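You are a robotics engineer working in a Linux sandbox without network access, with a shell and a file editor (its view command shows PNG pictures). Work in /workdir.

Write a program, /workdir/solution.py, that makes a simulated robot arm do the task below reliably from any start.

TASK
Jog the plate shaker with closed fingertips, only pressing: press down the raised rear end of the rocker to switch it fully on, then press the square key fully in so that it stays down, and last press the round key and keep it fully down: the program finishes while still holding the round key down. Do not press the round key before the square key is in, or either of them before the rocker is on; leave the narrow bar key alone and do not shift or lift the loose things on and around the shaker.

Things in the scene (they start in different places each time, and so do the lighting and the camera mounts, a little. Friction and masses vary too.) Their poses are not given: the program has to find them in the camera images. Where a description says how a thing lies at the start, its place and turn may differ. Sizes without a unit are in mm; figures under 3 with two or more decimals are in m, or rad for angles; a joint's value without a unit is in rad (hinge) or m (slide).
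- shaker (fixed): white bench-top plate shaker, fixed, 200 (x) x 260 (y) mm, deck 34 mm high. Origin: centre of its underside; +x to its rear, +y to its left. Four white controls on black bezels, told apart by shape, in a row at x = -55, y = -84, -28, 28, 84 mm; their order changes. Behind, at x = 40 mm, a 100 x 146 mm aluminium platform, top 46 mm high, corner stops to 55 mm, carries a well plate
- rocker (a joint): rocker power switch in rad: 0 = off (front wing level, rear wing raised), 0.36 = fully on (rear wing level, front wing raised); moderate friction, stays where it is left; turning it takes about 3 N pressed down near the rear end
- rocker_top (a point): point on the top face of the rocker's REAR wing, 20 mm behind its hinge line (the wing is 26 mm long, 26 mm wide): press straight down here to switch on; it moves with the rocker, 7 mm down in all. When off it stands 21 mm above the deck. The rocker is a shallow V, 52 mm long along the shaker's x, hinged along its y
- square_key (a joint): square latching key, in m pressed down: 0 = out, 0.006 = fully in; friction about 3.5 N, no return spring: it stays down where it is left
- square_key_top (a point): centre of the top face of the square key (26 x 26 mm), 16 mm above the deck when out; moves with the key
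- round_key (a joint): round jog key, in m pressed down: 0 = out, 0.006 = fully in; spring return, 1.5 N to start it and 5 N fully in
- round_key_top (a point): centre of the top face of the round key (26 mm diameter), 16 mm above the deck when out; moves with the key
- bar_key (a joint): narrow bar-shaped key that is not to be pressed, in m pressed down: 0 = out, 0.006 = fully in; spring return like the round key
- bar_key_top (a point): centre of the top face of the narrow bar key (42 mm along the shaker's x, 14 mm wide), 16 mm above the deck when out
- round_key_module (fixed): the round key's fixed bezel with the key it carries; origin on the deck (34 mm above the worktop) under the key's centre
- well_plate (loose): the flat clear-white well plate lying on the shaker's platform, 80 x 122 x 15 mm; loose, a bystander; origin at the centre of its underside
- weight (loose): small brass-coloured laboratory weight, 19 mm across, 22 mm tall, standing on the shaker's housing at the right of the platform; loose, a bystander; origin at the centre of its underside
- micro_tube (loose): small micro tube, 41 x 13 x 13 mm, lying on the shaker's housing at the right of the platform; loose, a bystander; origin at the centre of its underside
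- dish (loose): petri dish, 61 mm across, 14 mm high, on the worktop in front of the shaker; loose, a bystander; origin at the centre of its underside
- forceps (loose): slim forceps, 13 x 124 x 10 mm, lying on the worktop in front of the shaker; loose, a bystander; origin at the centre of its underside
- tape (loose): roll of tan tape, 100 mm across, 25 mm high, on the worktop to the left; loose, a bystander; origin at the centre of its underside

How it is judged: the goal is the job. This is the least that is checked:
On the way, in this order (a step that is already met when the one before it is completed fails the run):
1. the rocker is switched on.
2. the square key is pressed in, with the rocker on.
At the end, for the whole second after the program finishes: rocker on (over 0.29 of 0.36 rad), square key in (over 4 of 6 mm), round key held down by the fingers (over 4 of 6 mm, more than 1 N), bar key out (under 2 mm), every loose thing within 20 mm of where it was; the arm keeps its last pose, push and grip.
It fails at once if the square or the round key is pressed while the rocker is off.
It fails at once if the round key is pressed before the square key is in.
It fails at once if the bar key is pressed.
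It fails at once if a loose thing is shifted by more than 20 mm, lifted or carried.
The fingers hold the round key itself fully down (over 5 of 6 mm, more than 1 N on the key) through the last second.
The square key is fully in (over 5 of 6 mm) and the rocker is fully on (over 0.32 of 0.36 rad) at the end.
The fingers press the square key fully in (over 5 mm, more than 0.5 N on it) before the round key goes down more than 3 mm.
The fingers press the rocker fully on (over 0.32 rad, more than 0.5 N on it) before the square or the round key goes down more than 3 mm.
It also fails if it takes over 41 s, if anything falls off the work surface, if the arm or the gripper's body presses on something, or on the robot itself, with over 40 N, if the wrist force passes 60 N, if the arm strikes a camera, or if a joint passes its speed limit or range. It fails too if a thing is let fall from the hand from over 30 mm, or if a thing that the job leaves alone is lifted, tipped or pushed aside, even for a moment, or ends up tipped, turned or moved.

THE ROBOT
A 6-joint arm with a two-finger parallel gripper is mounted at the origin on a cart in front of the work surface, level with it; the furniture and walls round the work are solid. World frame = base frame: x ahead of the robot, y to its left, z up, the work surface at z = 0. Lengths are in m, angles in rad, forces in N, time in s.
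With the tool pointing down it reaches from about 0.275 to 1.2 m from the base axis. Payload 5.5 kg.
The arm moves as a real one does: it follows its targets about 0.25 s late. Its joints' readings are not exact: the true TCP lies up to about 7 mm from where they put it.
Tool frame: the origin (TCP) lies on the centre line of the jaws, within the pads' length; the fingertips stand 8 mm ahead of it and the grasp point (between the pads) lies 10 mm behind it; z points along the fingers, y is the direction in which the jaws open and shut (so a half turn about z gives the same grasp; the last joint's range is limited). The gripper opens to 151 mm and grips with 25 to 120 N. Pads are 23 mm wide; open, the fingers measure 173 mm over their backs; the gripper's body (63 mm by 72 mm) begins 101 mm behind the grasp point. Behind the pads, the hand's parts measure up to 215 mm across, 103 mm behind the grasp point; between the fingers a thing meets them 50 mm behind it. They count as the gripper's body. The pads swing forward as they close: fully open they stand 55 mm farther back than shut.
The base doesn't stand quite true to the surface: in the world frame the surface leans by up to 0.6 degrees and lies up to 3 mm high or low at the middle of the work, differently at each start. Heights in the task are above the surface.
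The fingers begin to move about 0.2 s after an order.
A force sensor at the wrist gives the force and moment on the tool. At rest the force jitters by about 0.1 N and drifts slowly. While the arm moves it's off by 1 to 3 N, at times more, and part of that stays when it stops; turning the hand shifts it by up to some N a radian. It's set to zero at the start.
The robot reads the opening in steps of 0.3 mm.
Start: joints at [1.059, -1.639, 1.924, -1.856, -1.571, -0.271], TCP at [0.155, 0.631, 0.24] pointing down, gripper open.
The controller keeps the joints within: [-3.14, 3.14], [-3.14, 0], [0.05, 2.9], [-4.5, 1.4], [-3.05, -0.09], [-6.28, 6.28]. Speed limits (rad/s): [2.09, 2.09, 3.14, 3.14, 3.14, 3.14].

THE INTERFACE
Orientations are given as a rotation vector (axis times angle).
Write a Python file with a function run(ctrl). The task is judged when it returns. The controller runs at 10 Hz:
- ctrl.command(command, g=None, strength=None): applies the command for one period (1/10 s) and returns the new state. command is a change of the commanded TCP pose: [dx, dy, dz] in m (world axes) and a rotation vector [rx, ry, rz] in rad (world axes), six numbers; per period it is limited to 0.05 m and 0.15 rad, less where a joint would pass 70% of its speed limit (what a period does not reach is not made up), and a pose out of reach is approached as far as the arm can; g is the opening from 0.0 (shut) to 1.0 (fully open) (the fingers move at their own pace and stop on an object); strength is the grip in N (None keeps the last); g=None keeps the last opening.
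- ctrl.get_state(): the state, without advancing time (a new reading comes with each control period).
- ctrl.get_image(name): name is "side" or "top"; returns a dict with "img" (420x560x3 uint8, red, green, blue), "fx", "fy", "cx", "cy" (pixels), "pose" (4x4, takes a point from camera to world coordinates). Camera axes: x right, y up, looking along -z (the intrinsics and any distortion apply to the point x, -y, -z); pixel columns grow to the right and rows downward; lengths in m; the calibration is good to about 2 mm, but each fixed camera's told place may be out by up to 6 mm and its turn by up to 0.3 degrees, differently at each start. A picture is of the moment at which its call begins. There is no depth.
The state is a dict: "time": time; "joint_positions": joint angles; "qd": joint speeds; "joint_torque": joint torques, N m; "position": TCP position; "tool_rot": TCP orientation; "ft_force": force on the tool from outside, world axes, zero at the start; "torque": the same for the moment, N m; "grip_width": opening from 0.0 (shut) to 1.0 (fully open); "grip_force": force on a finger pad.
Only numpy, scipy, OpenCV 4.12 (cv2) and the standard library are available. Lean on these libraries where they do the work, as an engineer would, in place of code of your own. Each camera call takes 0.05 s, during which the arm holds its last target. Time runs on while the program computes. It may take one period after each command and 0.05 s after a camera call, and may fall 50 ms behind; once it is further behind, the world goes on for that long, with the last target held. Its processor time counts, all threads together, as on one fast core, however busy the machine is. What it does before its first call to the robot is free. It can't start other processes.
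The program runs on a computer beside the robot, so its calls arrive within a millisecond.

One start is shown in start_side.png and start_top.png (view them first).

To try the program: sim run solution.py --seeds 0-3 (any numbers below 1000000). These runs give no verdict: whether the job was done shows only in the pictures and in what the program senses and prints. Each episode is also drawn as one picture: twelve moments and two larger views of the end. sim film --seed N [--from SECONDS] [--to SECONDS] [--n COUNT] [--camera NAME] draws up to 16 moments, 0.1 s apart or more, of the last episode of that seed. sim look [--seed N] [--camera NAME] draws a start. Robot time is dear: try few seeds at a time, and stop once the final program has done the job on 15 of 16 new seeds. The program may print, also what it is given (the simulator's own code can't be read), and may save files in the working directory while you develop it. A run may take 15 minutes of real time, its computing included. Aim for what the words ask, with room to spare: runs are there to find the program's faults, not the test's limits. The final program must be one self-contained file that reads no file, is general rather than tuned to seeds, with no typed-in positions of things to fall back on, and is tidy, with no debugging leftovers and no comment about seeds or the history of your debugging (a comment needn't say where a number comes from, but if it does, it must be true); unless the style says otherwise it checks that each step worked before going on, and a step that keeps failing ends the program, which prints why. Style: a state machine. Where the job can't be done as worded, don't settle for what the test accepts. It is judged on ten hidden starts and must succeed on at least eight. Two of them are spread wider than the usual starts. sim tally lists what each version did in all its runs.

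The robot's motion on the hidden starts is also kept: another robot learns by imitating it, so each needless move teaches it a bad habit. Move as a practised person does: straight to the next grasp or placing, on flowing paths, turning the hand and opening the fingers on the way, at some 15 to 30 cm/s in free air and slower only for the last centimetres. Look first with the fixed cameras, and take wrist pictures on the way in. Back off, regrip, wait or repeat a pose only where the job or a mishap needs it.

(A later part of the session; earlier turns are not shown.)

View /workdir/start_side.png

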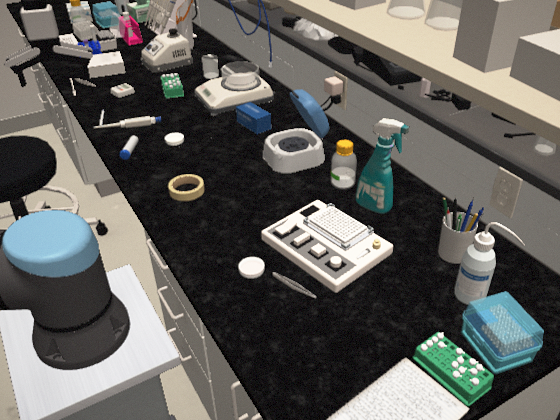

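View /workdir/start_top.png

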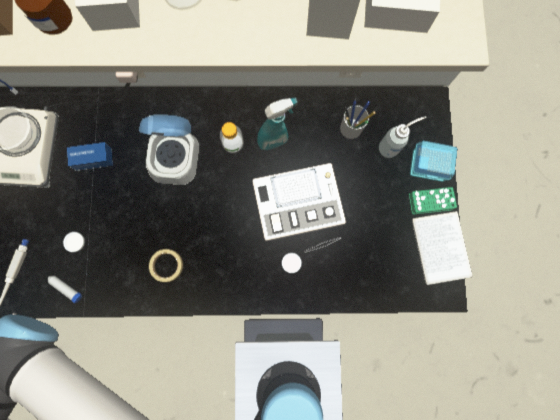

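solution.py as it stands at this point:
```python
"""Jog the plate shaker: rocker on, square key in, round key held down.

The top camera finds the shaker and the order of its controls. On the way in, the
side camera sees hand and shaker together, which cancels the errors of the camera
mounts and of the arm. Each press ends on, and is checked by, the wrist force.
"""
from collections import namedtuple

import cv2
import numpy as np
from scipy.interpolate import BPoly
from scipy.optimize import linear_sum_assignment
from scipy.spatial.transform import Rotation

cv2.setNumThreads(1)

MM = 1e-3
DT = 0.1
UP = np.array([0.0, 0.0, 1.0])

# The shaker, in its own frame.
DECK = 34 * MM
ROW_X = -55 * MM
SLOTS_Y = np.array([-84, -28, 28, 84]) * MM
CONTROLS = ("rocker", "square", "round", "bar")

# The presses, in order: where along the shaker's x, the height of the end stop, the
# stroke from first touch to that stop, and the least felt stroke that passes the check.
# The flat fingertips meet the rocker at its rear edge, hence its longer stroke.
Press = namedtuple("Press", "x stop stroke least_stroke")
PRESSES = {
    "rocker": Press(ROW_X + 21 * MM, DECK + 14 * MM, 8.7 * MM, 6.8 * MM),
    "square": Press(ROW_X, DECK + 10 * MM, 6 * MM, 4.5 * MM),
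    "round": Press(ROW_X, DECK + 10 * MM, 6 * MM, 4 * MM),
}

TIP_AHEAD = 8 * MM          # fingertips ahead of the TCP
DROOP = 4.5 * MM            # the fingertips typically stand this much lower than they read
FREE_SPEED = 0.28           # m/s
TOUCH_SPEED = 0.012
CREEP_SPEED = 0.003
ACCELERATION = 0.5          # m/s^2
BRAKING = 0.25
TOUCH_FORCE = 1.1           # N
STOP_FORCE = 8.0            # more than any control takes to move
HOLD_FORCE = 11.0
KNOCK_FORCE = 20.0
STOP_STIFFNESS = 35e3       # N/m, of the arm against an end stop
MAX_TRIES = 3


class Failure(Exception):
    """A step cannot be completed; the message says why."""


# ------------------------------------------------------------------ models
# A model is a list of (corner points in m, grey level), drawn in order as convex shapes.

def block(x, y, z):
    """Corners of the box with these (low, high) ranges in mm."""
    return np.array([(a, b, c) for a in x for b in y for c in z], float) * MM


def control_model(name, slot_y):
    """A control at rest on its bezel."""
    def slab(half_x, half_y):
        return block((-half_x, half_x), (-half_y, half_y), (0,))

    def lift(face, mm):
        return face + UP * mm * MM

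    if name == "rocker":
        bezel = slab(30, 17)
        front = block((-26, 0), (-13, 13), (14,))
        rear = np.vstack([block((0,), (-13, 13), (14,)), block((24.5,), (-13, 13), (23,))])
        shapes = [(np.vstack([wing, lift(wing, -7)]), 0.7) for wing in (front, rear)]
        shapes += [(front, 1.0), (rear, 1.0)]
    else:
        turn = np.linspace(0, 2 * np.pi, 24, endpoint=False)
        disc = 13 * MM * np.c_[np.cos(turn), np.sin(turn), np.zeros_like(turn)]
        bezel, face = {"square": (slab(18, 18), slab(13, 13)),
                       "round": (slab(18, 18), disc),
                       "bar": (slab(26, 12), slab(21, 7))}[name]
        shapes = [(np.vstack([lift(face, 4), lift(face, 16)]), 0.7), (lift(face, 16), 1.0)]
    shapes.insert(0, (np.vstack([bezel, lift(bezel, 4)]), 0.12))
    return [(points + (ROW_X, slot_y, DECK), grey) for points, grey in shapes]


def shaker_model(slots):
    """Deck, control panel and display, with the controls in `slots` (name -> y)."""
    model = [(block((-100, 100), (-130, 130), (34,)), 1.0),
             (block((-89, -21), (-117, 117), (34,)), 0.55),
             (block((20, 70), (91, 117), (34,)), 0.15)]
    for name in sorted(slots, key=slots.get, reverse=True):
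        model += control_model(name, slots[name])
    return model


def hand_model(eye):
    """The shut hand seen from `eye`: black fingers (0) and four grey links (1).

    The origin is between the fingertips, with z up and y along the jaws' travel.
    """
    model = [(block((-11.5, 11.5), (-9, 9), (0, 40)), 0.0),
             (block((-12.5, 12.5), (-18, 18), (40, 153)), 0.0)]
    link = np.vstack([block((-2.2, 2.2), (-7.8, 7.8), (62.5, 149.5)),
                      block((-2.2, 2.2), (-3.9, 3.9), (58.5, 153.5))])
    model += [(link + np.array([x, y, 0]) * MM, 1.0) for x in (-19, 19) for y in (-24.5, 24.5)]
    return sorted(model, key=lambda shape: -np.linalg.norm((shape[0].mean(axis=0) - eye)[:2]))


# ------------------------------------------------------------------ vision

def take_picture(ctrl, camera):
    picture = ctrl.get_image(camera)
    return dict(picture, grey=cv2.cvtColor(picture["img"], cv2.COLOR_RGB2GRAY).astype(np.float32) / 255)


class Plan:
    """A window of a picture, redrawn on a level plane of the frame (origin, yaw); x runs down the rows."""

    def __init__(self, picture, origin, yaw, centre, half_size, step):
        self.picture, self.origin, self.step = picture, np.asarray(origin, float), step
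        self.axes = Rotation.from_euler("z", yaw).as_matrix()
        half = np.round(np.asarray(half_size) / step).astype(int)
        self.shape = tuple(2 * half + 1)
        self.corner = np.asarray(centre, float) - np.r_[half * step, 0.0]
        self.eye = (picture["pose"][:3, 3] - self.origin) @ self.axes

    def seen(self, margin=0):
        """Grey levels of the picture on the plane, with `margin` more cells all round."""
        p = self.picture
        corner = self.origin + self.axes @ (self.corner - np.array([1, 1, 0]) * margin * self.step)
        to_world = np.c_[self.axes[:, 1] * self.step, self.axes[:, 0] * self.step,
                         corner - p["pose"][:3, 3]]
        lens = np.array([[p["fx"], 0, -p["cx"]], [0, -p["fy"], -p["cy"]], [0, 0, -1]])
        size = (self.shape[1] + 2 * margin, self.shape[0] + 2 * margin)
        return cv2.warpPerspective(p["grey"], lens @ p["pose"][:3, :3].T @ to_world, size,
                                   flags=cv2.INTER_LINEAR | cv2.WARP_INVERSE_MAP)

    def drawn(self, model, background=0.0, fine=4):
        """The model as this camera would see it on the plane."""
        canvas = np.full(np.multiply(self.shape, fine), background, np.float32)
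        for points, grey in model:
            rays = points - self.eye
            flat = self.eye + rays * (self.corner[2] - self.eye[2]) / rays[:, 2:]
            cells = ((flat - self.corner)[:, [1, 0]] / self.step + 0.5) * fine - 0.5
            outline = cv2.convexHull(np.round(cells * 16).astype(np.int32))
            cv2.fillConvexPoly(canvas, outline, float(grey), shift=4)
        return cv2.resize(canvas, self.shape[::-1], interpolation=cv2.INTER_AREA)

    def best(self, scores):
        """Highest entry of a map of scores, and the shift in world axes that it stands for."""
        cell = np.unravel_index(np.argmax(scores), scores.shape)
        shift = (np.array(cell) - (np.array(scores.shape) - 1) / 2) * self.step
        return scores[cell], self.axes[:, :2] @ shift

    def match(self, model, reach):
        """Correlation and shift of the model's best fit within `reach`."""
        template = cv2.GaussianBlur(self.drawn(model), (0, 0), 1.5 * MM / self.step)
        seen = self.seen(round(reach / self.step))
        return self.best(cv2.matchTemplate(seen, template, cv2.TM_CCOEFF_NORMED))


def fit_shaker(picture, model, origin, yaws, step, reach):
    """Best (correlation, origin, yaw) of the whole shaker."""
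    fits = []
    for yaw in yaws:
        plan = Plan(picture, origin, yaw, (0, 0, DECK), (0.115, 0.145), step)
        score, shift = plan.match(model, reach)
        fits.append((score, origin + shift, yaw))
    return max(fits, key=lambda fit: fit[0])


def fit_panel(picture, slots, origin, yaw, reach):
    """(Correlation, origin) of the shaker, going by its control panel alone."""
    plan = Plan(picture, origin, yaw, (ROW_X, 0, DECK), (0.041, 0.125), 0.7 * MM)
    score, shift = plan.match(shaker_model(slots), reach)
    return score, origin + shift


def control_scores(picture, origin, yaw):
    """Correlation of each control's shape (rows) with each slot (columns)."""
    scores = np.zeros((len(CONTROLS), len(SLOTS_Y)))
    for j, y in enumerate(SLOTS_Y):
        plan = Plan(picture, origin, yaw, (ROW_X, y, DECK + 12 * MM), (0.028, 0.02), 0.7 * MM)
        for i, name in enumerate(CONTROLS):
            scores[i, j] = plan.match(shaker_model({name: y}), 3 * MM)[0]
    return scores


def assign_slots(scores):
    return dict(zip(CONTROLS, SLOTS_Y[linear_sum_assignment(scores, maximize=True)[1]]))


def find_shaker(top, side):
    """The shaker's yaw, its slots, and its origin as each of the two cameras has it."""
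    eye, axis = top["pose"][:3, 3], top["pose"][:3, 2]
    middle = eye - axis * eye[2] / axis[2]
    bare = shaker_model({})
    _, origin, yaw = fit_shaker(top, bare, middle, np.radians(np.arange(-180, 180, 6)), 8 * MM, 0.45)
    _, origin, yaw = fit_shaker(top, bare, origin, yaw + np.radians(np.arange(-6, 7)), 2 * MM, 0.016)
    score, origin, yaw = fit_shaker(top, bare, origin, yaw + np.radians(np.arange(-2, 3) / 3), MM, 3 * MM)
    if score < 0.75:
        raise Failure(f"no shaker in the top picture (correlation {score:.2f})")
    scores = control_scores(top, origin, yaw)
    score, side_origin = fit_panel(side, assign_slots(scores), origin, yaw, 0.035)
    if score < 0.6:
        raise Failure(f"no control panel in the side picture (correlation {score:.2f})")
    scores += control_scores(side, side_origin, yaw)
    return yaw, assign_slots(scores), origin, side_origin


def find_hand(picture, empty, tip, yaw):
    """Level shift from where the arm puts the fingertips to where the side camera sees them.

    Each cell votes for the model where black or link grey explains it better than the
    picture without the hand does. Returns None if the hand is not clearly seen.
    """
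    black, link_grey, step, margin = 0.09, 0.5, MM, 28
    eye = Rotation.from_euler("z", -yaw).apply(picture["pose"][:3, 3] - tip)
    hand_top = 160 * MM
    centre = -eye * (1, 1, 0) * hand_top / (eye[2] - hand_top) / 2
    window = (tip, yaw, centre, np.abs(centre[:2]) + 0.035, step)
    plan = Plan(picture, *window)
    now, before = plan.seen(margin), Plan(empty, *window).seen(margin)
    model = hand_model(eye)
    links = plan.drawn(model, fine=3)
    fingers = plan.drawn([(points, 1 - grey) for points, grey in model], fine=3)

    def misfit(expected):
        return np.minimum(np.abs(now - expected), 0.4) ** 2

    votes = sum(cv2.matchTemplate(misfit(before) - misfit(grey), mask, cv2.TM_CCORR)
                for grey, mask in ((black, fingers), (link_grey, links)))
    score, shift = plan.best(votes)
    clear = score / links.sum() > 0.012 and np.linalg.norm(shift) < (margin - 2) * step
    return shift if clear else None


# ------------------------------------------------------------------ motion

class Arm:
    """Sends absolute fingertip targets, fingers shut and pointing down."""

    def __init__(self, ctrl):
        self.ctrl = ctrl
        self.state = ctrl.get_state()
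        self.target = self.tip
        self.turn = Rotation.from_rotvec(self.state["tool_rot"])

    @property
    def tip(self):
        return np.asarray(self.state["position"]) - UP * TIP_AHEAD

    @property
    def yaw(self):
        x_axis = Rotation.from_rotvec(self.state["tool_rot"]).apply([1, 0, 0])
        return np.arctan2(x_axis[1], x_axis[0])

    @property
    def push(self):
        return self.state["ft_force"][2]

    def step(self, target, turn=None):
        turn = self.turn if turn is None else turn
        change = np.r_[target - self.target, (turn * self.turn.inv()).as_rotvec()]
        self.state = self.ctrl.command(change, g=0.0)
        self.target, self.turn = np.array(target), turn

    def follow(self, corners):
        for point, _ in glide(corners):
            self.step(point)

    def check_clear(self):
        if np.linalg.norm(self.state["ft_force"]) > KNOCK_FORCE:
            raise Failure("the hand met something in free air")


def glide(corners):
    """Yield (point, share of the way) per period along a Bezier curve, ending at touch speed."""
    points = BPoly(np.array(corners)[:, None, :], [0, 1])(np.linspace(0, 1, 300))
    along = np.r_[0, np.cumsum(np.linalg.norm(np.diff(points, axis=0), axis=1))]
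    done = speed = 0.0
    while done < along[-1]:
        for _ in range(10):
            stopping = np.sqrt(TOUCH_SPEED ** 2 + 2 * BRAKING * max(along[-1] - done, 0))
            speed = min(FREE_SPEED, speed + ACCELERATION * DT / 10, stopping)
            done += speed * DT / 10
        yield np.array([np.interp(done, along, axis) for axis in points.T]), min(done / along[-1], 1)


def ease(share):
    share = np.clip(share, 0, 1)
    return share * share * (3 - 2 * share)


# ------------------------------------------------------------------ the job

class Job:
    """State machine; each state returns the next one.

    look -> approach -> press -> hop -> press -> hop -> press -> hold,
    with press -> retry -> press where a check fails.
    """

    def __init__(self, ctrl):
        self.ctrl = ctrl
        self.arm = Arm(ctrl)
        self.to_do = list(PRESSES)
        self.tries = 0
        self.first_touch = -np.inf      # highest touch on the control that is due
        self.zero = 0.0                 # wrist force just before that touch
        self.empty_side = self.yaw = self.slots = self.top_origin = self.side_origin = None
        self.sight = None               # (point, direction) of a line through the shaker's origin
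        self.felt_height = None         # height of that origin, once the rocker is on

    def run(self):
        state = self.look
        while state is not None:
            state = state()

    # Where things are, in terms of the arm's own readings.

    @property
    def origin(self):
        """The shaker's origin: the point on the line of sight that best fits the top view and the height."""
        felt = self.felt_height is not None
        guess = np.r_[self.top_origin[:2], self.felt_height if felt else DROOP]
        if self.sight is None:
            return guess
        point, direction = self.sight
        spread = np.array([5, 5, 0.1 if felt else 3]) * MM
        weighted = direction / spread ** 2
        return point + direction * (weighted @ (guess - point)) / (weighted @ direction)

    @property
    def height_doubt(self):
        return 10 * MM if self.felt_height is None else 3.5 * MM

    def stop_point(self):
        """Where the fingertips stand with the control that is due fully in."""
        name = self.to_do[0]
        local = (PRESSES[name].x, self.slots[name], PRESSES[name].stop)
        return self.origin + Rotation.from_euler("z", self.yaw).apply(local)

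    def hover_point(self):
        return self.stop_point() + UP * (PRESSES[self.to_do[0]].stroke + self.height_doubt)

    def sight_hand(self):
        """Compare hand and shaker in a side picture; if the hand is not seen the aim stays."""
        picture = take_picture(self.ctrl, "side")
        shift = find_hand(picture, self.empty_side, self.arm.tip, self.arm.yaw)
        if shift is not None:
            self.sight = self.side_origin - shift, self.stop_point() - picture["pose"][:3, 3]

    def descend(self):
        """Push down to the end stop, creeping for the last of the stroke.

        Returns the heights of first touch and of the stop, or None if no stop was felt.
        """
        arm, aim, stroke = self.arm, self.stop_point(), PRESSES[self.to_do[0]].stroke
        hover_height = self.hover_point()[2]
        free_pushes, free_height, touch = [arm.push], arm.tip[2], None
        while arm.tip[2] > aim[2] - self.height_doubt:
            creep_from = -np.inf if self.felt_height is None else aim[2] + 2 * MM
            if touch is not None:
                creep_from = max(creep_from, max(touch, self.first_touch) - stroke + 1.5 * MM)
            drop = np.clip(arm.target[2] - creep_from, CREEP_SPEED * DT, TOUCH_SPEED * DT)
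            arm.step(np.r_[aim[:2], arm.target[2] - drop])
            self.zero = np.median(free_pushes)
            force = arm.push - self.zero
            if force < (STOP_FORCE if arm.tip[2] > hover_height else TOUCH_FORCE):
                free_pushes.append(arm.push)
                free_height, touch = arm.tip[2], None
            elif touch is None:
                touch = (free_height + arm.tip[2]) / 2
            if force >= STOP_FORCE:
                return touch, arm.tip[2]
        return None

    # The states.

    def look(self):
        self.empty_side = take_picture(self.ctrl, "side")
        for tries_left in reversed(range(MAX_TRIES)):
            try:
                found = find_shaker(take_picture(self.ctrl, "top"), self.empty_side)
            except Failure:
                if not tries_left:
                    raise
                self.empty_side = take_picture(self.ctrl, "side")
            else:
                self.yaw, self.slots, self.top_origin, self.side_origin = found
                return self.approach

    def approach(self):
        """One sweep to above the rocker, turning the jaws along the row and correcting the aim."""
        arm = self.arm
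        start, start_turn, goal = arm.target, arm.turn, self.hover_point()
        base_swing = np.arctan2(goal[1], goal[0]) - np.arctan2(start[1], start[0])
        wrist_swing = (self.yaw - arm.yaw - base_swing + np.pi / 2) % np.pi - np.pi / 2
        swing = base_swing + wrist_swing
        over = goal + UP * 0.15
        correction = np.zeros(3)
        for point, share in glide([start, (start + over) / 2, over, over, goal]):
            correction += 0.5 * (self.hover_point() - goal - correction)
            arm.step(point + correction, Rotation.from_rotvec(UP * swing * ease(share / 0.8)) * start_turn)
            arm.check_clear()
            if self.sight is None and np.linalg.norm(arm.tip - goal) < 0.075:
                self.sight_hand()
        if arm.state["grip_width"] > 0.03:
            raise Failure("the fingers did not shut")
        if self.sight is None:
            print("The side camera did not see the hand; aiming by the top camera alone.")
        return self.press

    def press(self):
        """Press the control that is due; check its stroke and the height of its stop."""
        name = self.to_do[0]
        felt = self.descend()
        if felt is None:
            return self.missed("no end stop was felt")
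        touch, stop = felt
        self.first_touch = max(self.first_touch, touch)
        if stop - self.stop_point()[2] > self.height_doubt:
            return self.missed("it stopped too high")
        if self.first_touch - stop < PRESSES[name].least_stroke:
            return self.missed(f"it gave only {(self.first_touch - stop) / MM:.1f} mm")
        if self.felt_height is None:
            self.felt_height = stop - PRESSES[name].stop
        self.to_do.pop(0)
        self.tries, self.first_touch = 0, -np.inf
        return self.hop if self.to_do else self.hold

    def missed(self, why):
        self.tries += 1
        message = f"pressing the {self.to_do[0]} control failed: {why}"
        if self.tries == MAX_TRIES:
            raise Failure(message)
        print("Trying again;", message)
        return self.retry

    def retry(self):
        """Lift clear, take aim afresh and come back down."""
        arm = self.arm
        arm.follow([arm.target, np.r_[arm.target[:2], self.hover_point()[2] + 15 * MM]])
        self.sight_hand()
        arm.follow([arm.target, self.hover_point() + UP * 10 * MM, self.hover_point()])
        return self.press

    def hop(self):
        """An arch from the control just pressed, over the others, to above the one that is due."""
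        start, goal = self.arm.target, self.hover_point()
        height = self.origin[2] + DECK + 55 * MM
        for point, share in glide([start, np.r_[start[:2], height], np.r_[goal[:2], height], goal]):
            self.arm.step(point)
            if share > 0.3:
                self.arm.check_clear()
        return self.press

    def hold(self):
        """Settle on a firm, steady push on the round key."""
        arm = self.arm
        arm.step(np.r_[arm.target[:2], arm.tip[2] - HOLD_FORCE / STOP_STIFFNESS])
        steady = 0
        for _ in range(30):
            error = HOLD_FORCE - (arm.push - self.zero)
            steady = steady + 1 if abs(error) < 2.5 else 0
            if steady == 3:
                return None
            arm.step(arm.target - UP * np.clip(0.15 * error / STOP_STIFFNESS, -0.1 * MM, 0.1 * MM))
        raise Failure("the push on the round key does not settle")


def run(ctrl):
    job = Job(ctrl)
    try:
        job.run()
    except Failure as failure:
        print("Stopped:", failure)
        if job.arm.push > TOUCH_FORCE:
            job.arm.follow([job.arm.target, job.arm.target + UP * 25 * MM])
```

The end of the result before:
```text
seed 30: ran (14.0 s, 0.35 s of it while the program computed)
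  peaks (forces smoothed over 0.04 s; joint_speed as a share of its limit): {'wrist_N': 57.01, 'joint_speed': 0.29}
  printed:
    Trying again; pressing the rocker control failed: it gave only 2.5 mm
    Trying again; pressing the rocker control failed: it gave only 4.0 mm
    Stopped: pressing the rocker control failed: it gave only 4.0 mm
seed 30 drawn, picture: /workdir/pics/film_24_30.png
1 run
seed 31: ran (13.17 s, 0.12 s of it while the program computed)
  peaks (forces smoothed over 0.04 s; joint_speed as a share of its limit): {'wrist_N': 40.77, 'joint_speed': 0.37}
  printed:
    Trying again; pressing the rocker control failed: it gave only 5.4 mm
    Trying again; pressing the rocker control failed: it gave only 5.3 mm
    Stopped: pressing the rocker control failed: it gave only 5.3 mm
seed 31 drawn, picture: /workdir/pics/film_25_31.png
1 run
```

```bash
cd /workdir; python3 - <<'E'
s=open('solution.py').read()
def rp(a,b):
    global s
    assert s.count(a)==1,a
    s=s.replace(a,b)
rp("TOUCH_SPEED = 0.012","TOUCH_SPEED = 0.010")
rp('''    def check_clear''','''    def lift(self, distance):
        """Take the load off at once, then rise."""
        self.step(self.tip + UP * 5 * MM)
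        self.follow([self.target, self.target + UP * distance])

    def check_clear''')
rp('''        arm.follow([arm.target, np.r_[arm.target[:2], self.hover_point()[2] + 15 * MM]])
''','''        arm.lift(25 * MM)
''')
rp("job.arm.follow([job.arm.target, job.arm.target + UP * 25 * MM])","job.arm.lift(25 * MM)")
rp('''        self.zero = 0.0 ''','''        self.last_stop = np.inf         # where the previous try at it stopped
        self.zero = 0.0 ''')
rp("# wrist force just before that touch","# wrist force just before the touch")
rp('''        """Where the fingertips stand with the control that is due fully in."""
        name = self.to_do[0]
        local = (PRESSES[name].x, self.slots[name], PRESSES[name].stop)
''','''        """Where the fingertips stand with the control that is due fully in.

        Fingertips over its hinge jam the rocker, so each retry of it aims further back.
        """
        name = self.to_do[0]
        setback = 5 * MM * self.tries if name == "rocker" else 0.0
        local = (PRESSES[name].x + setback, self.slots[name], PRESSES[name].stop)
''')
rp('''        """Press the control that is due; check its stroke and the height of its stop."""''','''        """Press the control that is due; check its stroke and the height of its stop.

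        A control that an earlier try has moved cannot show its whole stroke again; it
        counts as in once a freshly aimed press finds the same stop.
        """''')
rp('''        if self.first_touch - stop < PRESSES[name].least_stroke:
            return self.missed(f"it gave only {(self.first_touch - stop) / MM:.1f} mm")
''','''        stroke = self.first_touch - stop
        confirmed = stroke > 2 * MM and abs(stop - self.last_stop) < 0.4 * MM
        self.last_stop = stop
        if stroke < PRESSES[name].least_stroke and not confirmed:
            return self.missed(f"it gave only {stroke / MM:.1f} mm")
''')
rp("self.tries, self.first_touch = 0, -np.inf","self.tries, self.first_touch, self.last_stop = 0, -np.inf, np.inf")
open('solution.py','w').write(s)
f=open('f0.py').read()
open('f1.py','w').write(s+f[f.index('_s=Job'):]+'ALWAYS=0\n')
E
sim run f1.py --seeds 30
```

```text
seed 30: ran (21.01 s, 0.16 s of it while the program computed)
  peaks (forces smoothed over 0.04 s; joint_speed as a share of its limit): {'wrist_N': 47.95, 'joint_speed': 0.29}
  printed:
    Trying again; pressing the rocker control failed: it gave only 2.1 mm
    Trying again; pressing the rocker control failed: it gave only 4.2 mm
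seed 30 drawn, picture: /workdir/pics/film_26_30.png
1 run
```

```bash
cd /workdir; python3 - <<'E'
s=open('solution.py').read()
def rp(a,b):
    global s
    assert s.count(a)==1,a
    s=s.replace(a,b)
rp('''        if self.felt_height is None:
            self.felt_height =''','''        print(f"The {name} control is at its stop after {stroke / MM:.1f} mm.")
        if self.felt_height is None:
            self.felt_height =''')
rp('''            if steady == 3:
''','''            if steady == 3:
                print(f"Holding the round key with {arm.push - self.zero:.1f} N.")
''')
a=s.index("    def look(self):");b=s.index("    def approach")
s=s[:a]+'''    def look(self):
        """Find the shaker and the order of its controls while the arm is out of the way."""
        self.empty_side = take_picture(self.ctrl, "side")
        top = take_picture(self.ctrl, "top")
        try:
            self.yaw, self.slots, self.top_origin, self.side_origin = find_shaker(top, self.empty_side)
        except Failure:
            self.tries += 1
            if self.tries == MAX_TRIES:
                raise
            return self.look
        self.tries = 0
        return self.approach

'''+s[b:]
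open('solution.py','w').write(s)
E
sed -n '1,50p;170,420p' solution.py; sim run solution.py --seeds 100-107
```

```text
"""Jog the plate shaker: rocker on, square key in, round key held down.

The top camera finds the shaker and the order of its controls. On the way in, the
side camera sees hand and shaker together, which cancels the errors of the camera
mounts and of the arm. Each press ends on, and is checked by, the wrist force.
"""
from collections import namedtuple

import cv2
import numpy as np
from scipy.interpolate import BPoly
from scipy.optimize import linear_sum_assignment
from scipy.spatial.transform import Rotation

cv2.setNumThreads(1)

MM = 1e-3
DT = 0.1
UP = np.array([0.0, 0.0, 1.0])

# The shaker, in its own frame.
DECK = 34 * MM
ROW_X = -55 * MM
SLOTS_Y = np.array([-84, -28, 28, 84]) * MM
CONTROLS = ("rocker", "square", "round", "bar")

# The presses, in order: where along the shaker's x, the height of the end stop, the
# stroke from first touch to that stop, and the least felt stroke that passes the check.
# The flat fingertips meet the rocker at its rear edge, hence its longer stroke.
Press = namedtuple("Press", "x stop stroke least_stroke")
PRESSES = {
    "rocker": Press(ROW_X + 21 * MM, DECK + 14 * MM, 8.7 * MM, 6.8 * MM),
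    "square": Press(ROW_X, DECK + 10 * MM, 6 * MM, 4.5 * MM),
    "round": Press(ROW_X, DECK + 10 * MM, 6 * MM, 4 * MM),
}

TIP_AHEAD = 8 * MM          # fingertips ahead of the TCP
DROOP = 4.5 * MM            # the fingertips typically stand this much lower than they read
FREE_SPEED = 0.28           # m/s
TOUCH_SPEED = 0.010
CREEP_SPEED = 0.003
ACCELERATION = 0.5          # m/s^2
BRAKING = 0.25
TOUCH_FORCE = 1.1           # N
STOP_FORCE = 8.0            # more than any control takes to move
HOLD_FORCE = 11.0
KNOCK_FORCE = 20.0
STOP_STIFFNESS = 35e3       # N/m, of the arm against an end stop
MAX_TRIES = 3

        score, shift = plan.match(model, reach)
        fits.append((score, origin + shift, yaw))
    return max(fits, key=lambda fit: fit[0])


def fit_panel(picture, slots, origin, yaw, reach):
    """(Correlation, origin) of the shaker, going by its control panel alone."""
    plan = Plan(picture, origin, yaw, (ROW_X, 0, DECK), (0.041, 0.125), 0.7 * MM)
    score, shift = plan.match(shaker_model(slots), reach)
    return score, origin + shift


def control_scores(picture, origin, yaw):
    """Correlation of each control's shape (rows) with each slot (columns)."""
    scores = np.zeros((len(CONTROLS), len(SLOTS_Y)))
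    for j, y in enumerate(SLOTS_Y):
        plan = Plan(picture, origin, yaw, (ROW_X, y, DECK + 12 * MM), (0.028, 0.02), 0.7 * MM)
        for i, name in enumerate(CONTROLS):
            scores[i, j] = plan.match(shaker_model({name: y}), 3 * MM)[0]
    return scores


def assign_slots(scores):
    return dict(zip(CONTROLS, SLOTS_Y[linear_sum_assignment(scores, maximize=True)[1]]))


def find_shaker(top, side):
    """The shaker's yaw, its slots, and its origin as each of the two cameras has it."""
    eye, axis = top["pose"][:3, 3], top["pose"][:3, 2]
    middle = eye - axis * eye[2] / axis[2]
    bare = shaker_model({})
    _, origin, yaw = fit_shaker(top, bare, middle, np.radians(np.arange(-180, 180, 6)), 8 * MM, 0.45)
    _, origin, yaw = fit_shaker(top, bare, origin, yaw + np.radians(np.arange(-6, 7)), 2 * MM, 0.016)
    score, origin, yaw = fit_shaker(top, bare, origin, yaw + np.radians(np.arange(-2, 3) / 3), MM, 3 * MM)
    if score < 0.75:
        raise Failure(f"no shaker in the top picture (correlation {score:.2f})")
    scores = control_scores(top, origin, yaw)
    score, side_origin = fit_panel(side, assign_slots(scores), origin, yaw, 0.035)
    if score < 0.6:
        raise Failure(f"no control panel in the side picture (correlation {score:.2f})")
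    scores += control_scores(side, side_origin, yaw)
    return yaw, assign_slots(scores), origin, side_origin


def find_hand(picture, empty, tip, yaw):
    """Level shift from where the arm puts the fingertips to where the side camera sees them.

    Each cell votes for the model where black or link grey explains it better than the
    picture without the hand does. Returns None if the hand is not clearly seen.
    """
    black, link_grey, step, margin = 0.09, 0.5, MM, 28
    eye = Rotation.from_euler("z", -yaw).apply(picture["pose"][:3, 3] - tip)
    hand_top = 160 * MM
    centre = -eye * (1, 1, 0) * hand_top / (eye[2] - hand_top) / 2
    window = (tip, yaw, centre, np.abs(centre[:2]) + 0.035, step)
    plan = Plan(picture, *window)
    now, before = plan.seen(margin), Plan(empty, *window).seen(margin)
    model = hand_model(eye)
    links = plan.drawn(model, fine=3)
    fingers = plan.drawn([(points, 1 - grey) for points, grey in model], fine=3)

    def misfit(expected):
        return np.minimum(np.abs(now - expected), 0.4) ** 2

    votes = sum(cv2.matchTemplate(misfit(before) - misfit(grey), mask, cv2.TM_CCORR)
                for grey, mask in ((black, fingers), (link_grey, links)))
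    score, shift = plan.best(votes)
    clear = score / links.sum() > 0.012 and np.linalg.norm(shift) < (margin - 2) * step
    return shift if clear else None


# ------------------------------------------------------------------ motion

class Arm:
    """Sends absolute fingertip targets, fingers shut and pointing down."""

    def __init__(self, ctrl):
        self.ctrl = ctrl
        self.state = ctrl.get_state()
        self.target = self.tip
        self.turn = Rotation.from_rotvec(self.state["tool_rot"])

    @property
    def tip(self):
        return np.asarray(self.state["position"]) - UP * TIP_AHEAD

    @property
    def yaw(self):
        x_axis = Rotation.from_rotvec(self.state["tool_rot"]).apply([1, 0, 0])
        return np.arctan2(x_axis[1], x_axis[0])

    @property
    def push(self):
        return self.state["ft_force"][2]

    def step(self, target, turn=None):
        turn = self.turn if turn is None else turn
        change = np.r_[target - self.target, (turn * self.turn.inv()).as_rotvec()]
        self.state = self.ctrl.command(change, g=0.0)
        self.target, self.turn = np.array(target), turn

    def follow(self, corners):
        for point, _ in glide(corners):
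            self.step(point)

    def lift(self, distance):
        """Take the load off at once, then rise."""
        self.step(self.tip + UP * 5 * MM)
        self.follow([self.target, self.target + UP * distance])

    def check_clear(self):
        if np.linalg.norm(self.state["ft_force"]) > KNOCK_FORCE:
            raise Failure("the hand met something in free air")


def glide(corners):
    """Yield (point, share of the way) per period along a Bezier curve, ending at touch speed."""
    points = BPoly(np.array(corners)[:, None, :], [0, 1])(np.linspace(0, 1, 300))
    along = np.r_[0, np.cumsum(np.linalg.norm(np.diff(points, axis=0), axis=1))]
    done = speed = 0.0
    while done < along[-1]:
        for _ in range(10):
            stopping = np.sqrt(TOUCH_SPEED ** 2 + 2 * BRAKING * max(along[-1] - done, 0))
            speed = min(FREE_SPEED, speed + ACCELERATION * DT / 10, stopping)
            done += speed * DT / 10
        yield np.array([np.interp(done, along, axis) for axis in points.T]), min(done / along[-1], 1)


def ease(share):
    share = np.clip(share, 0, 1)
    return share * share * (3 - 2 * share)


# ------------------------------------------------------------------ the job

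class Job:
    """State machine; each state returns the next one.

    look -> approach -> press -> hop -> press -> hop -> press -> hold,
    with press -> retry -> press where a check fails.
    """

    def __init__(self, ctrl):
        self.ctrl = ctrl
        self.arm = Arm(ctrl)
        self.to_do = list(PRESSES)
        self.tries = 0
        self.first_touch = -np.inf      # highest touch on the control that is due
        self.last_stop = np.inf         # where the previous try at it stopped
        self.zero = 0.0                 # wrist force just before the touch
        self.empty_side = self.yaw = self.slots = self.top_origin = self.side_origin = None
        self.sight = None               # (point, direction) of a line through the shaker's origin
        self.felt_height = None         # height of that origin, once the rocker is on

    def run(self):
        state = self.look
        while state is not None:
            state = state()

    # Where things are, in terms of the arm's own readings.

    @property
    def origin(self):
        """The shaker's origin: the point on the line of sight that best fits the top view and the height."""
        felt = self.felt_height is not None
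        guess = np.r_[self.top_origin[:2], self.felt_height if felt else DROOP]
        if self.sight is None:
            return guess
        point, direction = self.sight
        spread = np.array([5, 5, 0.1 if felt else 3]) * MM
        weighted = direction / spread ** 2
        return point + direction * (weighted @ (guess - point)) / (weighted @ direction)

    @property
    def height_doubt(self):
        return 10 * MM if self.felt_height is None else 3.5 * MM

    def stop_point(self):
        """Where the fingertips stand with the control that is due fully in.

        Fingertips over its hinge jam the rocker, so each retry of it aims further back.
        """
        name = self.to_do[0]
        setback = 5 * MM * self.tries if name == "rocker" else 0.0
        local = (PRESSES[name].x + setback, self.slots[name], PRESSES[name].stop)
        return self.origin + Rotation.from_euler("z", self.yaw).apply(local)

    def hover_point(self):
        return self.stop_point() + UP * (PRESSES[self.to_do[0]].stroke + self.height_doubt)

    def sight_hand(self):
        """Compare hand and shaker in a side picture; if the hand is not seen the aim stays."""
        picture = take_picture(self.ctrl, "side")
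        shift = find_hand(picture, self.empty_side, self.arm.tip, self.arm.yaw)
        if shift is not None:
            self.sight = self.side_origin - shift, self.stop_point() - picture["pose"][:3, 3]

    def descend(self):
        """Push down to the end stop, creeping for the last of the stroke.

        Returns the heights of first touch and of the stop, or None if no stop was felt.
        """
        arm, aim, stroke = self.arm, self.stop_point(), PRESSES[self.to_do[0]].stroke
        hover_height = self.hover_point()[2]
        free_pushes, free_height, touch = [arm.push], arm.tip[2], None
        while arm.tip[2] > aim[2] - self.height_doubt:
            creep_from = -np.inf if self.felt_height is None else aim[2] + 2 * MM
            if touch is not None:
                creep_from = max(creep_from, max(touch, self.first_touch) - stroke + 1.5 * MM)
            drop = np.clip(arm.target[2] - creep_from, CREEP_SPEED * DT, TOUCH_SPEED * DT)
            arm.step(np.r_[aim[:2], arm.target[2] - drop])
            self.zero = np.median(free_pushes)
            force = arm.push - self.zero
            if force < (STOP_FORCE if arm.tip[2] > hover_height else TOUCH_FORCE):
                free_pushes.append(arm.push)
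                free_height, touch = arm.tip[2], None
            elif touch is None:
                touch = (free_height + arm.tip[2]) / 2
            if force >= STOP_FORCE:
                return touch, arm.tip[2]
        return None

    # The states.

    def look(self):
        """Find the shaker and the order of its controls while the arm is out of the way."""
        self.empty_side = take_picture(self.ctrl, "side")
        top = take_picture(self.ctrl, "top")
        try:
            self.yaw, self.slots, self.top_origin, self.side_origin = find_shaker(top, self.empty_side)
        except Failure:
            self.tries += 1
            if self.tries == MAX_TRIES:
                raise
            return self.look
        self.tries = 0
        return self.approach

    def approach(self):
        """One sweep to above the rocker, turning the jaws along the row and correcting the aim."""
        arm = self.arm
        start, start_turn, goal = arm.target, arm.turn, self.hover_point()
        base_swing = np.arctan2(goal[1], goal[0]) - np.arctan2(start[1], start[0])
        wrist_swing = (self.yaw - arm.yaw - base_swing + np.pi / 2) % np.pi - np.pi / 2
        swing = base_swing + wrist_swing
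        over = goal + UP * 0.15
        correction = np.zeros(3)
        for point, share in glide([start, (start + over) / 2, over, over, goal]):
            correction += 0.5 * (self.hover_point() - goal - correction)
            arm.step(point + correction, Rotation.from_rotvec(UP * swing * ease(share / 0.8)) * start_turn)
            arm.check_clear()
seed 100: ran (15.47 s, 0.12 s of it while the program computed)
  peaks (forces smoothed over 0.04 s; joint_speed as a share of its limit): {'wrist_N': 19.62, 'joint_speed': 0.33}
  printed:
    The rocker control is at its stop after 8.8 mm.
    The square control is at its stop after 6.5 mm.
    The round control is at its stop after 6.2 mm.
    Holding the round key with 11.2 N.
seed 101: ran (15.67 s, 0.12 s of it while the program computed)
  peaks (forces smoothed over 0.04 s; joint_speed as a share of its limit): {'wrist_N': 15.63, 'joint_speed': 0.3}
  printed:
    The rocker control is at its stop after 9.2 mm.
    The square control is at its stop after 6.5 mm.
    The round control is at its stop after 6.1 mm.
    Holding the round key with 8.8 N.
seed 102: ran (15.34 s, 0.14 s of it while the program computed)
  peaks (forces smoothed over 0.04 s; joint_speed as a share of its limit): {'wrist_N': 20.8, 'joint_speed': 0.27}
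  printed:
    The rocker control is at its stop after 8.2 mm.
    The square control is at its stop after 5.9 mm.
    The round control is at its stop after 6.6 mm.
    Holding the round key with 10.8 N.
seed 103: ran (14.3 s, 0.15 s of it while the program computed)
  peaks (forces smoothed over 0.04 s; joint_speed as a share of its limit): {'wrist_N': 20.94, 'joint_speed': 0.29}
  printed:
    The rocker control is at its stop after 8.0 mm.
    The square control is at its stop after 6.5 mm.
    The round control is at its stop after 6.7 mm.
    Holding the round key with 10.6 N.
seed 104: ran (14.97 s, 0.12 s of it while the program computed)
  peaks (forces smoothed over 0.04 s; joint_speed as a share of its limit): {'wrist_N': 21.08, 'joint_speed': 0.37}
  printed:
    The rocker control is at its stop after 8.6 mm.
    The square control is at its stop after 5.7 mm.
    The round control is at its stop after 6.2 mm.
    Holding the round key with 11.3 N.
seed 105: ran (14.47 s, 0.12 s of it while the program computed)
  peaks (forces smoothed over 0.04 s; joint_speed as a share of its limit): {'wrist_N': 19.24, 'joint_speed': 0.29}
  printed:
    The rocker control is at its stop after 9.3 mm.
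    The square control is at its stop after 6.5 mm.
    The round control is at its stop after 6.5 mm.
    Holding the round key with 10.7 N.
seed 106: ran (15.6 s, 0.15 s of it while the program computed)
  peaks (forces smoothed over 0.04 s; joint_speed as a share of its limit): {'wrist_N': 17.88, 'joint_speed': 0.33}
  printed:
    The rocker control is at its stop after 8.4 mm.
    The square control is at its stop after 6.1 mm.
    The round control is at its stop after 6.3 mm.
    Holding the round key with 9.8 N.
seed 107: ran (15.63 s, 0.38 s of it while the program computed)
  peaks (forces smoothed over 0.04 s; joint_speed as a share of its limit): {'wrist_N': 20.81, 'joint_speed': 0.34}
  printed:
    The rocker control is at its stop after 8.4 mm.
    The square control is at its stop after 6.2 mm.
    The round control is at its stop after 6.7 mm.
    Holding the round key with 10.7 N.
seed 100 drawn, picture: /workdir/pics/film_34_100.png
seed 101 drawn, picture: /workdir/pics/film_34_101.png
seed 102 drawn, picture: /workdir/pics/film_34_102.png
seed 103 drawn, picture: /workdir/pics/film_34_103.png
seed 104 drawn, picture: /workdir/pics/film_34_104.png
seed 105 drawn, picture: /workdir/pics/film_34_105.png
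seed 106 drawn, picture: /workdir/pics/film_34_106.png
seed 107 drawn, picture: /workdir/pics/film_34_107.png
8 run
```

```bash
cd /workdir; sim run solution.py --seeds 108-115 | grep -v drawn; python3 - <<'E'
import cv2,glob,numpy as np
fs=[sorted(glob.glob(f'pics/film_*_{s}.png'))[-1] for s in range(100,116)]
t=[]
for f in fs:
    im=cv2.imread(f)[675+170:675+400,600+190:600+490]
    t.append(cv2.resize((255*(im/255.)**.8).astype(np.uint8),None,fx=1.65,fy=1.65,interpolation=cv2.INTER_CUBIC))
cv2.imwrite('v.png',np.vstack([np.hstack(t[i:i+4]) for i in range(0,16,4)]))
E
sim tally | tail -20
```

View /workdir/v.png

View /workdir/pics/film_34_101.png

```text
seed 108: ran (14.28 s, 0.23 s of it while the program computed)
  peaks (forces smoothed over 0.04 s; joint_speed as a share of its limit): {'wrist_N': 18.65, 'joint_speed': 0.32}
  printed:
    The rocker control is at its stop after 9.0 mm.
    The square control is at its stop after 6.2 mm.
    The round control is at its stop after 6.5 mm.
    Holding the round key with 10.7 N.
seed 109: ran (14.47 s, 0.12 s of it while the program computed)
  peaks (forces smoothed over 0.04 s; joint_speed as a share of its limit): {'wrist_N': 18.76, 'joint_speed': 0.32}
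  printed:
    The rocker control is at its stop after 8.5 mm.
    The square control is at its stop after 6.0 mm.
    The round control is at its stop after 6.1 mm.
    Holding the round key with 9.7 N.
seed 110: ran (14.86 s, 0.21 s of it while the program computed)
  peaks (forces smoothed over 0.04 s; joint_speed as a share of its limit): {'wrist_N': 15.59, 'joint_speed': 0.27}
  printed:
    The rocker control is at its stop after 8.4 mm.
    The square control is at its stop after 6.7 mm.
    The round control is at its stop after 5.8 mm.
    Holding the round key with 10.1 N.
seed 111: ran (15.31 s, 0.16 s of it while the program computed)
  peaks (forces smoothed over 0.04 s; joint_speed as a share of its limit): {'wrist_N': 17.09, 'joint_speed': 0.31}
  printed:
    The rocker control is at its stop after 8.7 mm.
    The square control is at its stop after 6.4 mm.
    The round control is at its stop after 6.1 mm.
    Holding the round key with 10.1 N.
seed 112: ran (14.68 s, 0.23 s of it while the program computed)
  peaks (forces smoothed over 0.04 s; joint_speed as a share of its limit): {'wrist_N': 20.92, 'joint_speed': 0.31}
  printed:
    The rocker control is at its stop after 8.5 mm.
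    The square control is at its stop after 6.5 mm.
    The round control is at its stop after 6.7 mm.
    Holding the round key with 10.4 N.
seed 113: ran (14.77 s, 0.22 s of it while the program computed)
  peaks (forces smoothed over 0.04 s; joint_speed as a share of its limit): {'wrist_N': 16.28, 'joint_speed': 0.31}
  printed:
    The rocker control is at its stop after 8.7 mm.
    The square control is at its stop after 5.8 mm.
    The round control is at its stop after 5.8 mm.
    Holding the round key with 10.5 N.
seed 114: ran (14.52 s, 0.17 s of it while the program computed)
  peaks (forces smoothed over 0.04 s; joint_speed as a share of its limit): {'wrist_N': 19.09, 'joint_speed': 0.32}
  printed:
    The rocker control is at its stop after 8.3 mm.
    The square control is at its stop after 6.0 mm.
    The round control is at its stop after 6.7 mm.
    Holding the round key with 8.8 N.
seed 115: ran (15.55 s, 0.4 s of it while the program computed)
  peaks (forces smoothed over 0.04 s; joint_speed as a share of its limit): {'wrist_N': 20.1, 'joint_speed': 0.28}
  printed:
    The rocker control is at its stop after 8.7 mm.
    The square control is at its stop after 5.8 mm.
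    The round control is at its stop after 6.7 mm.
    Holding the round key with 10.7 N.
8 run
version 1, grab.py: 12 runs, on seeds 0-11; peak wrist force 0 N, highest fall 0 mm, largest shift of a thing to be left alone 0 mm
version 2, ex.py: 2 runs, on seeds 0-1; peak wrist force 60 N, highest fall 0 mm, largest shift of a thing to be left alone 0 mm
version 3, ex.py: 1 runs, on seeds 0; peak wrist force 20 N, highest fall 0 mm, largest shift of a thing to be left alone 0 mm
version 4, dev.py: 4 runs, on seeds 1,3,5,7; peak wrist force 20 N, highest fall 0 mm, largest shift of a thing to be left alone 0 mm
version 5, dev.py: 4 runs, on seeds 20-23; peak wrist force 17 N, highest fall 0 mm, largest shift of a thing to be left alone 0 mm
version 6, f1.py: 1 runs, on seeds 30; peak wrist force 57 N, highest fall 0 mm, largest shift of a thing to be left alone 0 mm
version 7, f2.py: 1 runs, on seeds 31; peak wrist force 41 N, highest fall 0 mm, largest shift of a thing to be left alone 0 mm
version 8, f1.py: 1 runs, on seeds 30; peak wrist force 48 N, highest fall 0 mm, largest shift of a thing to be left alone 0 mm
version 9, solution.py as it stands: 16 runs, on seeds 100-115; peak wrist force 21 N, highest fall 0 mm, largest shift of a thing to be left alone 0 mm
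```

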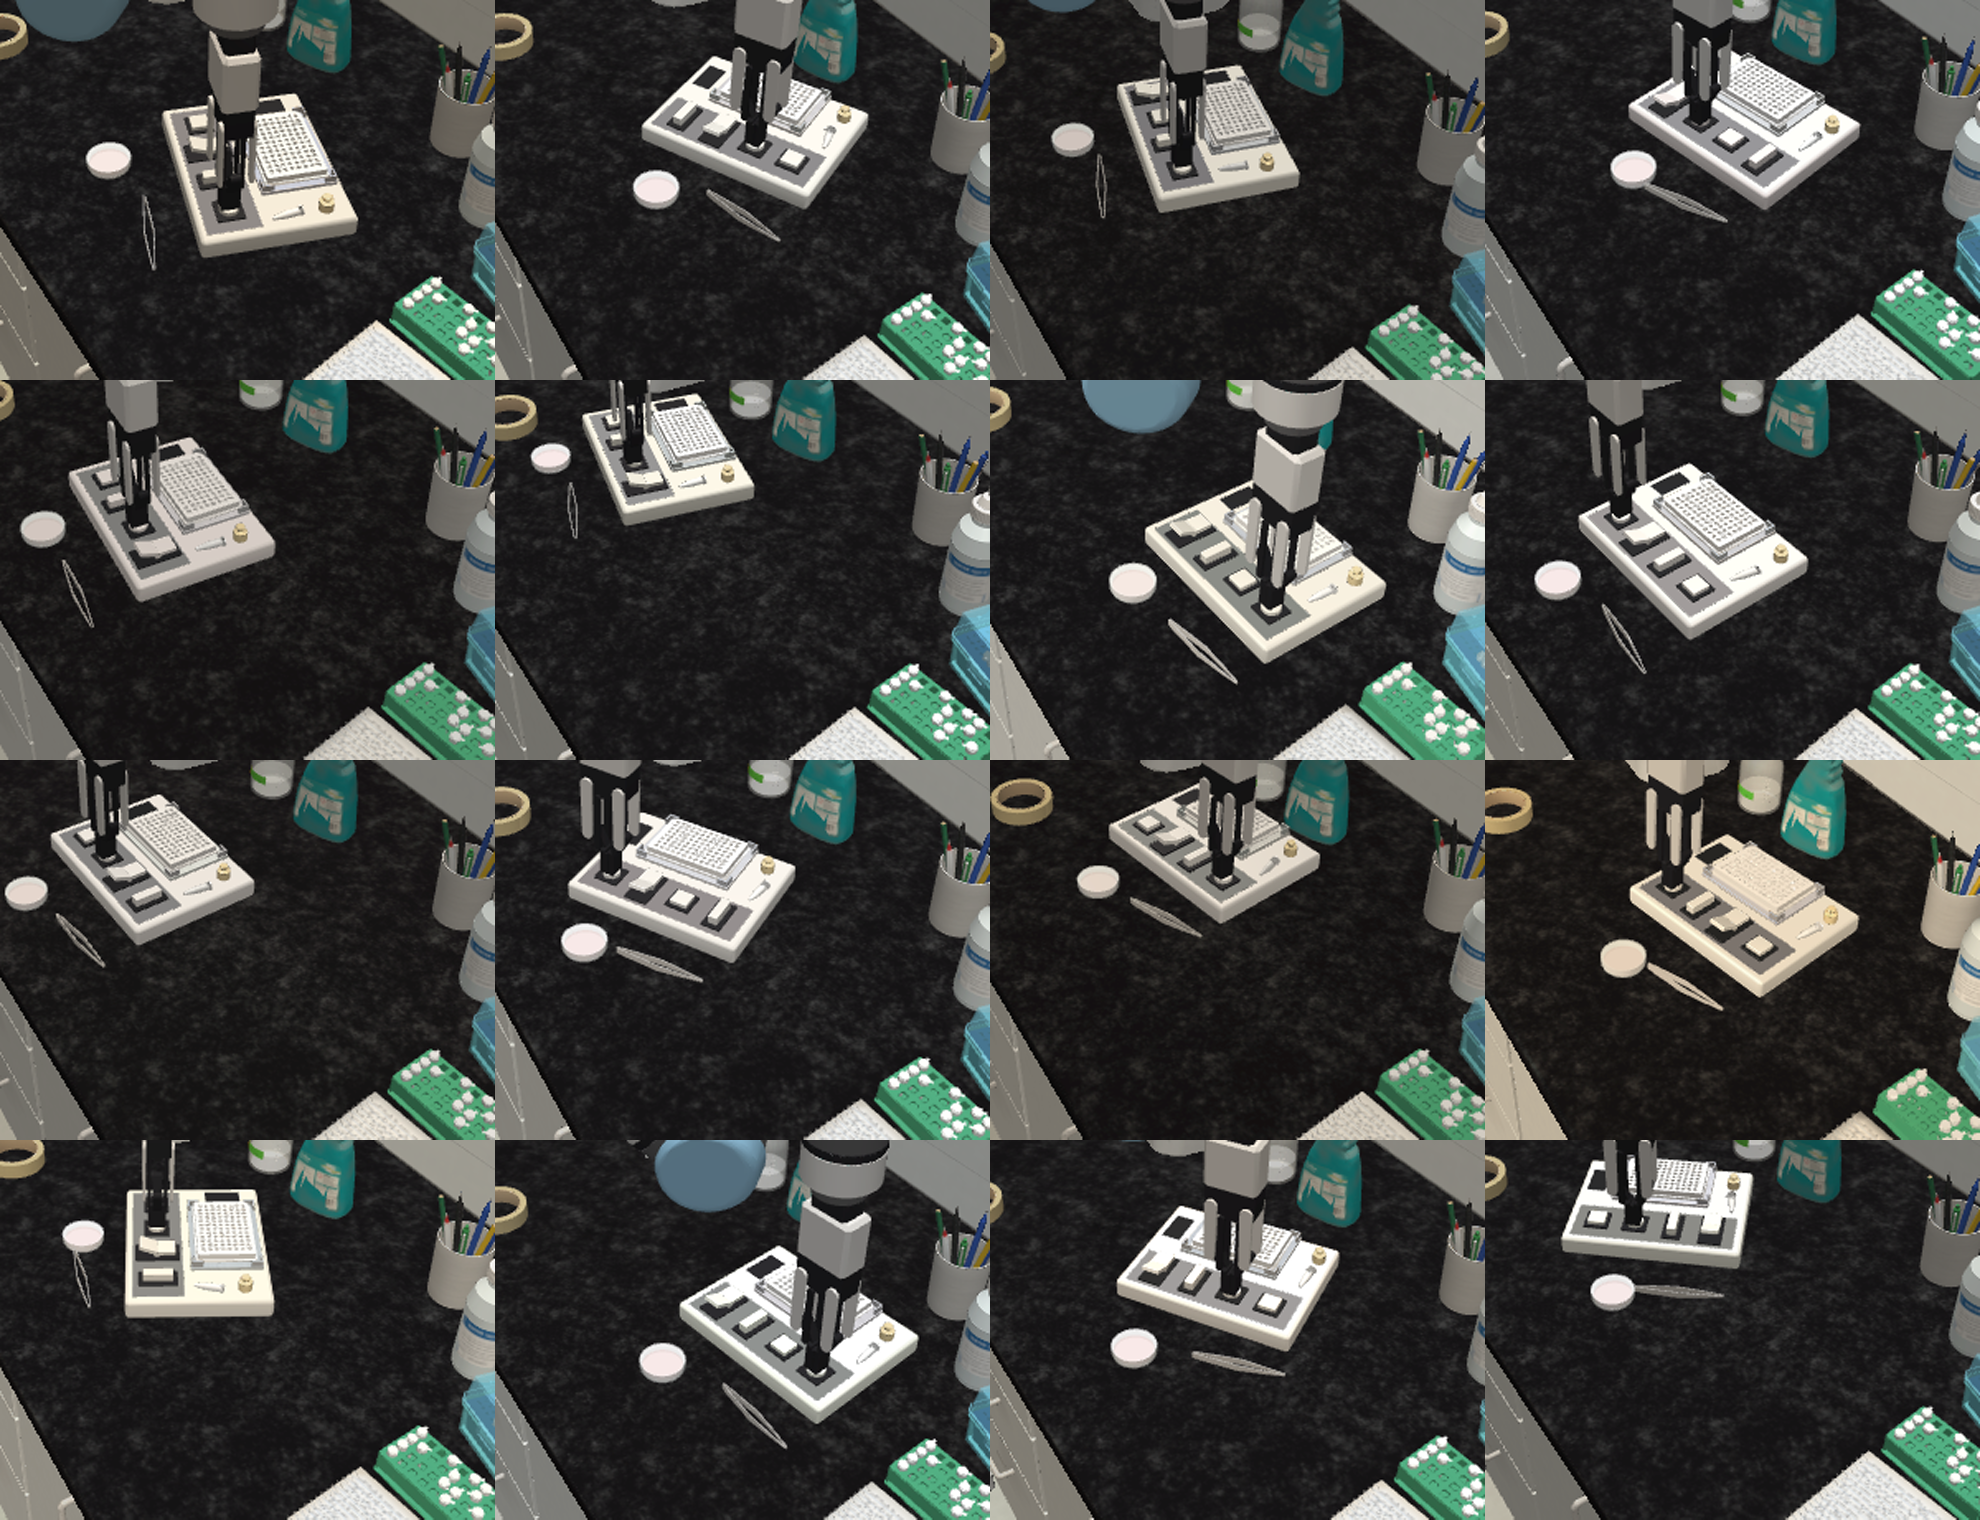

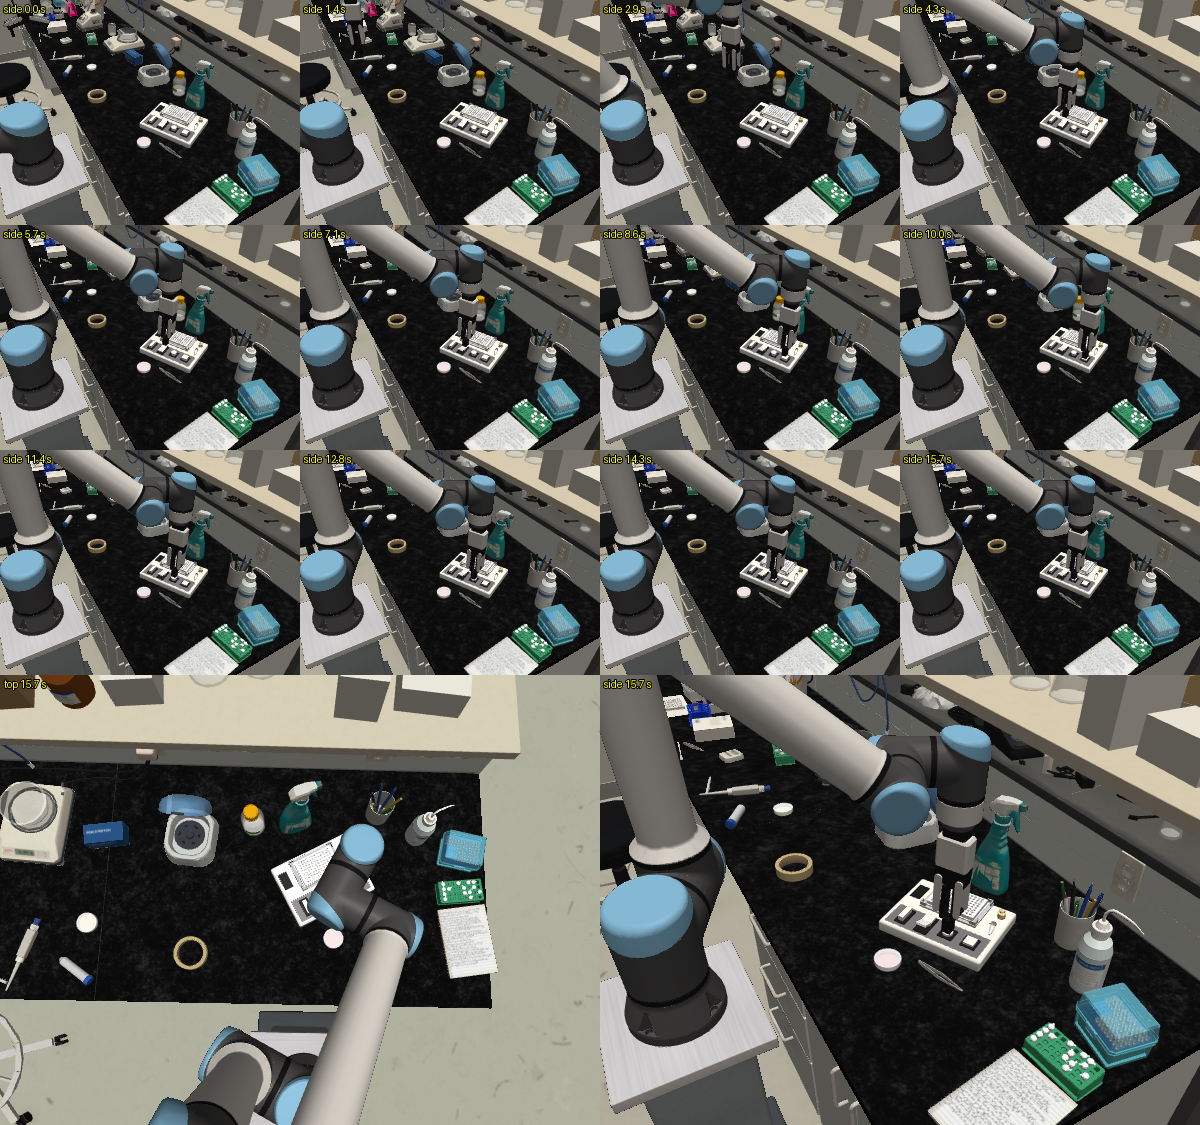

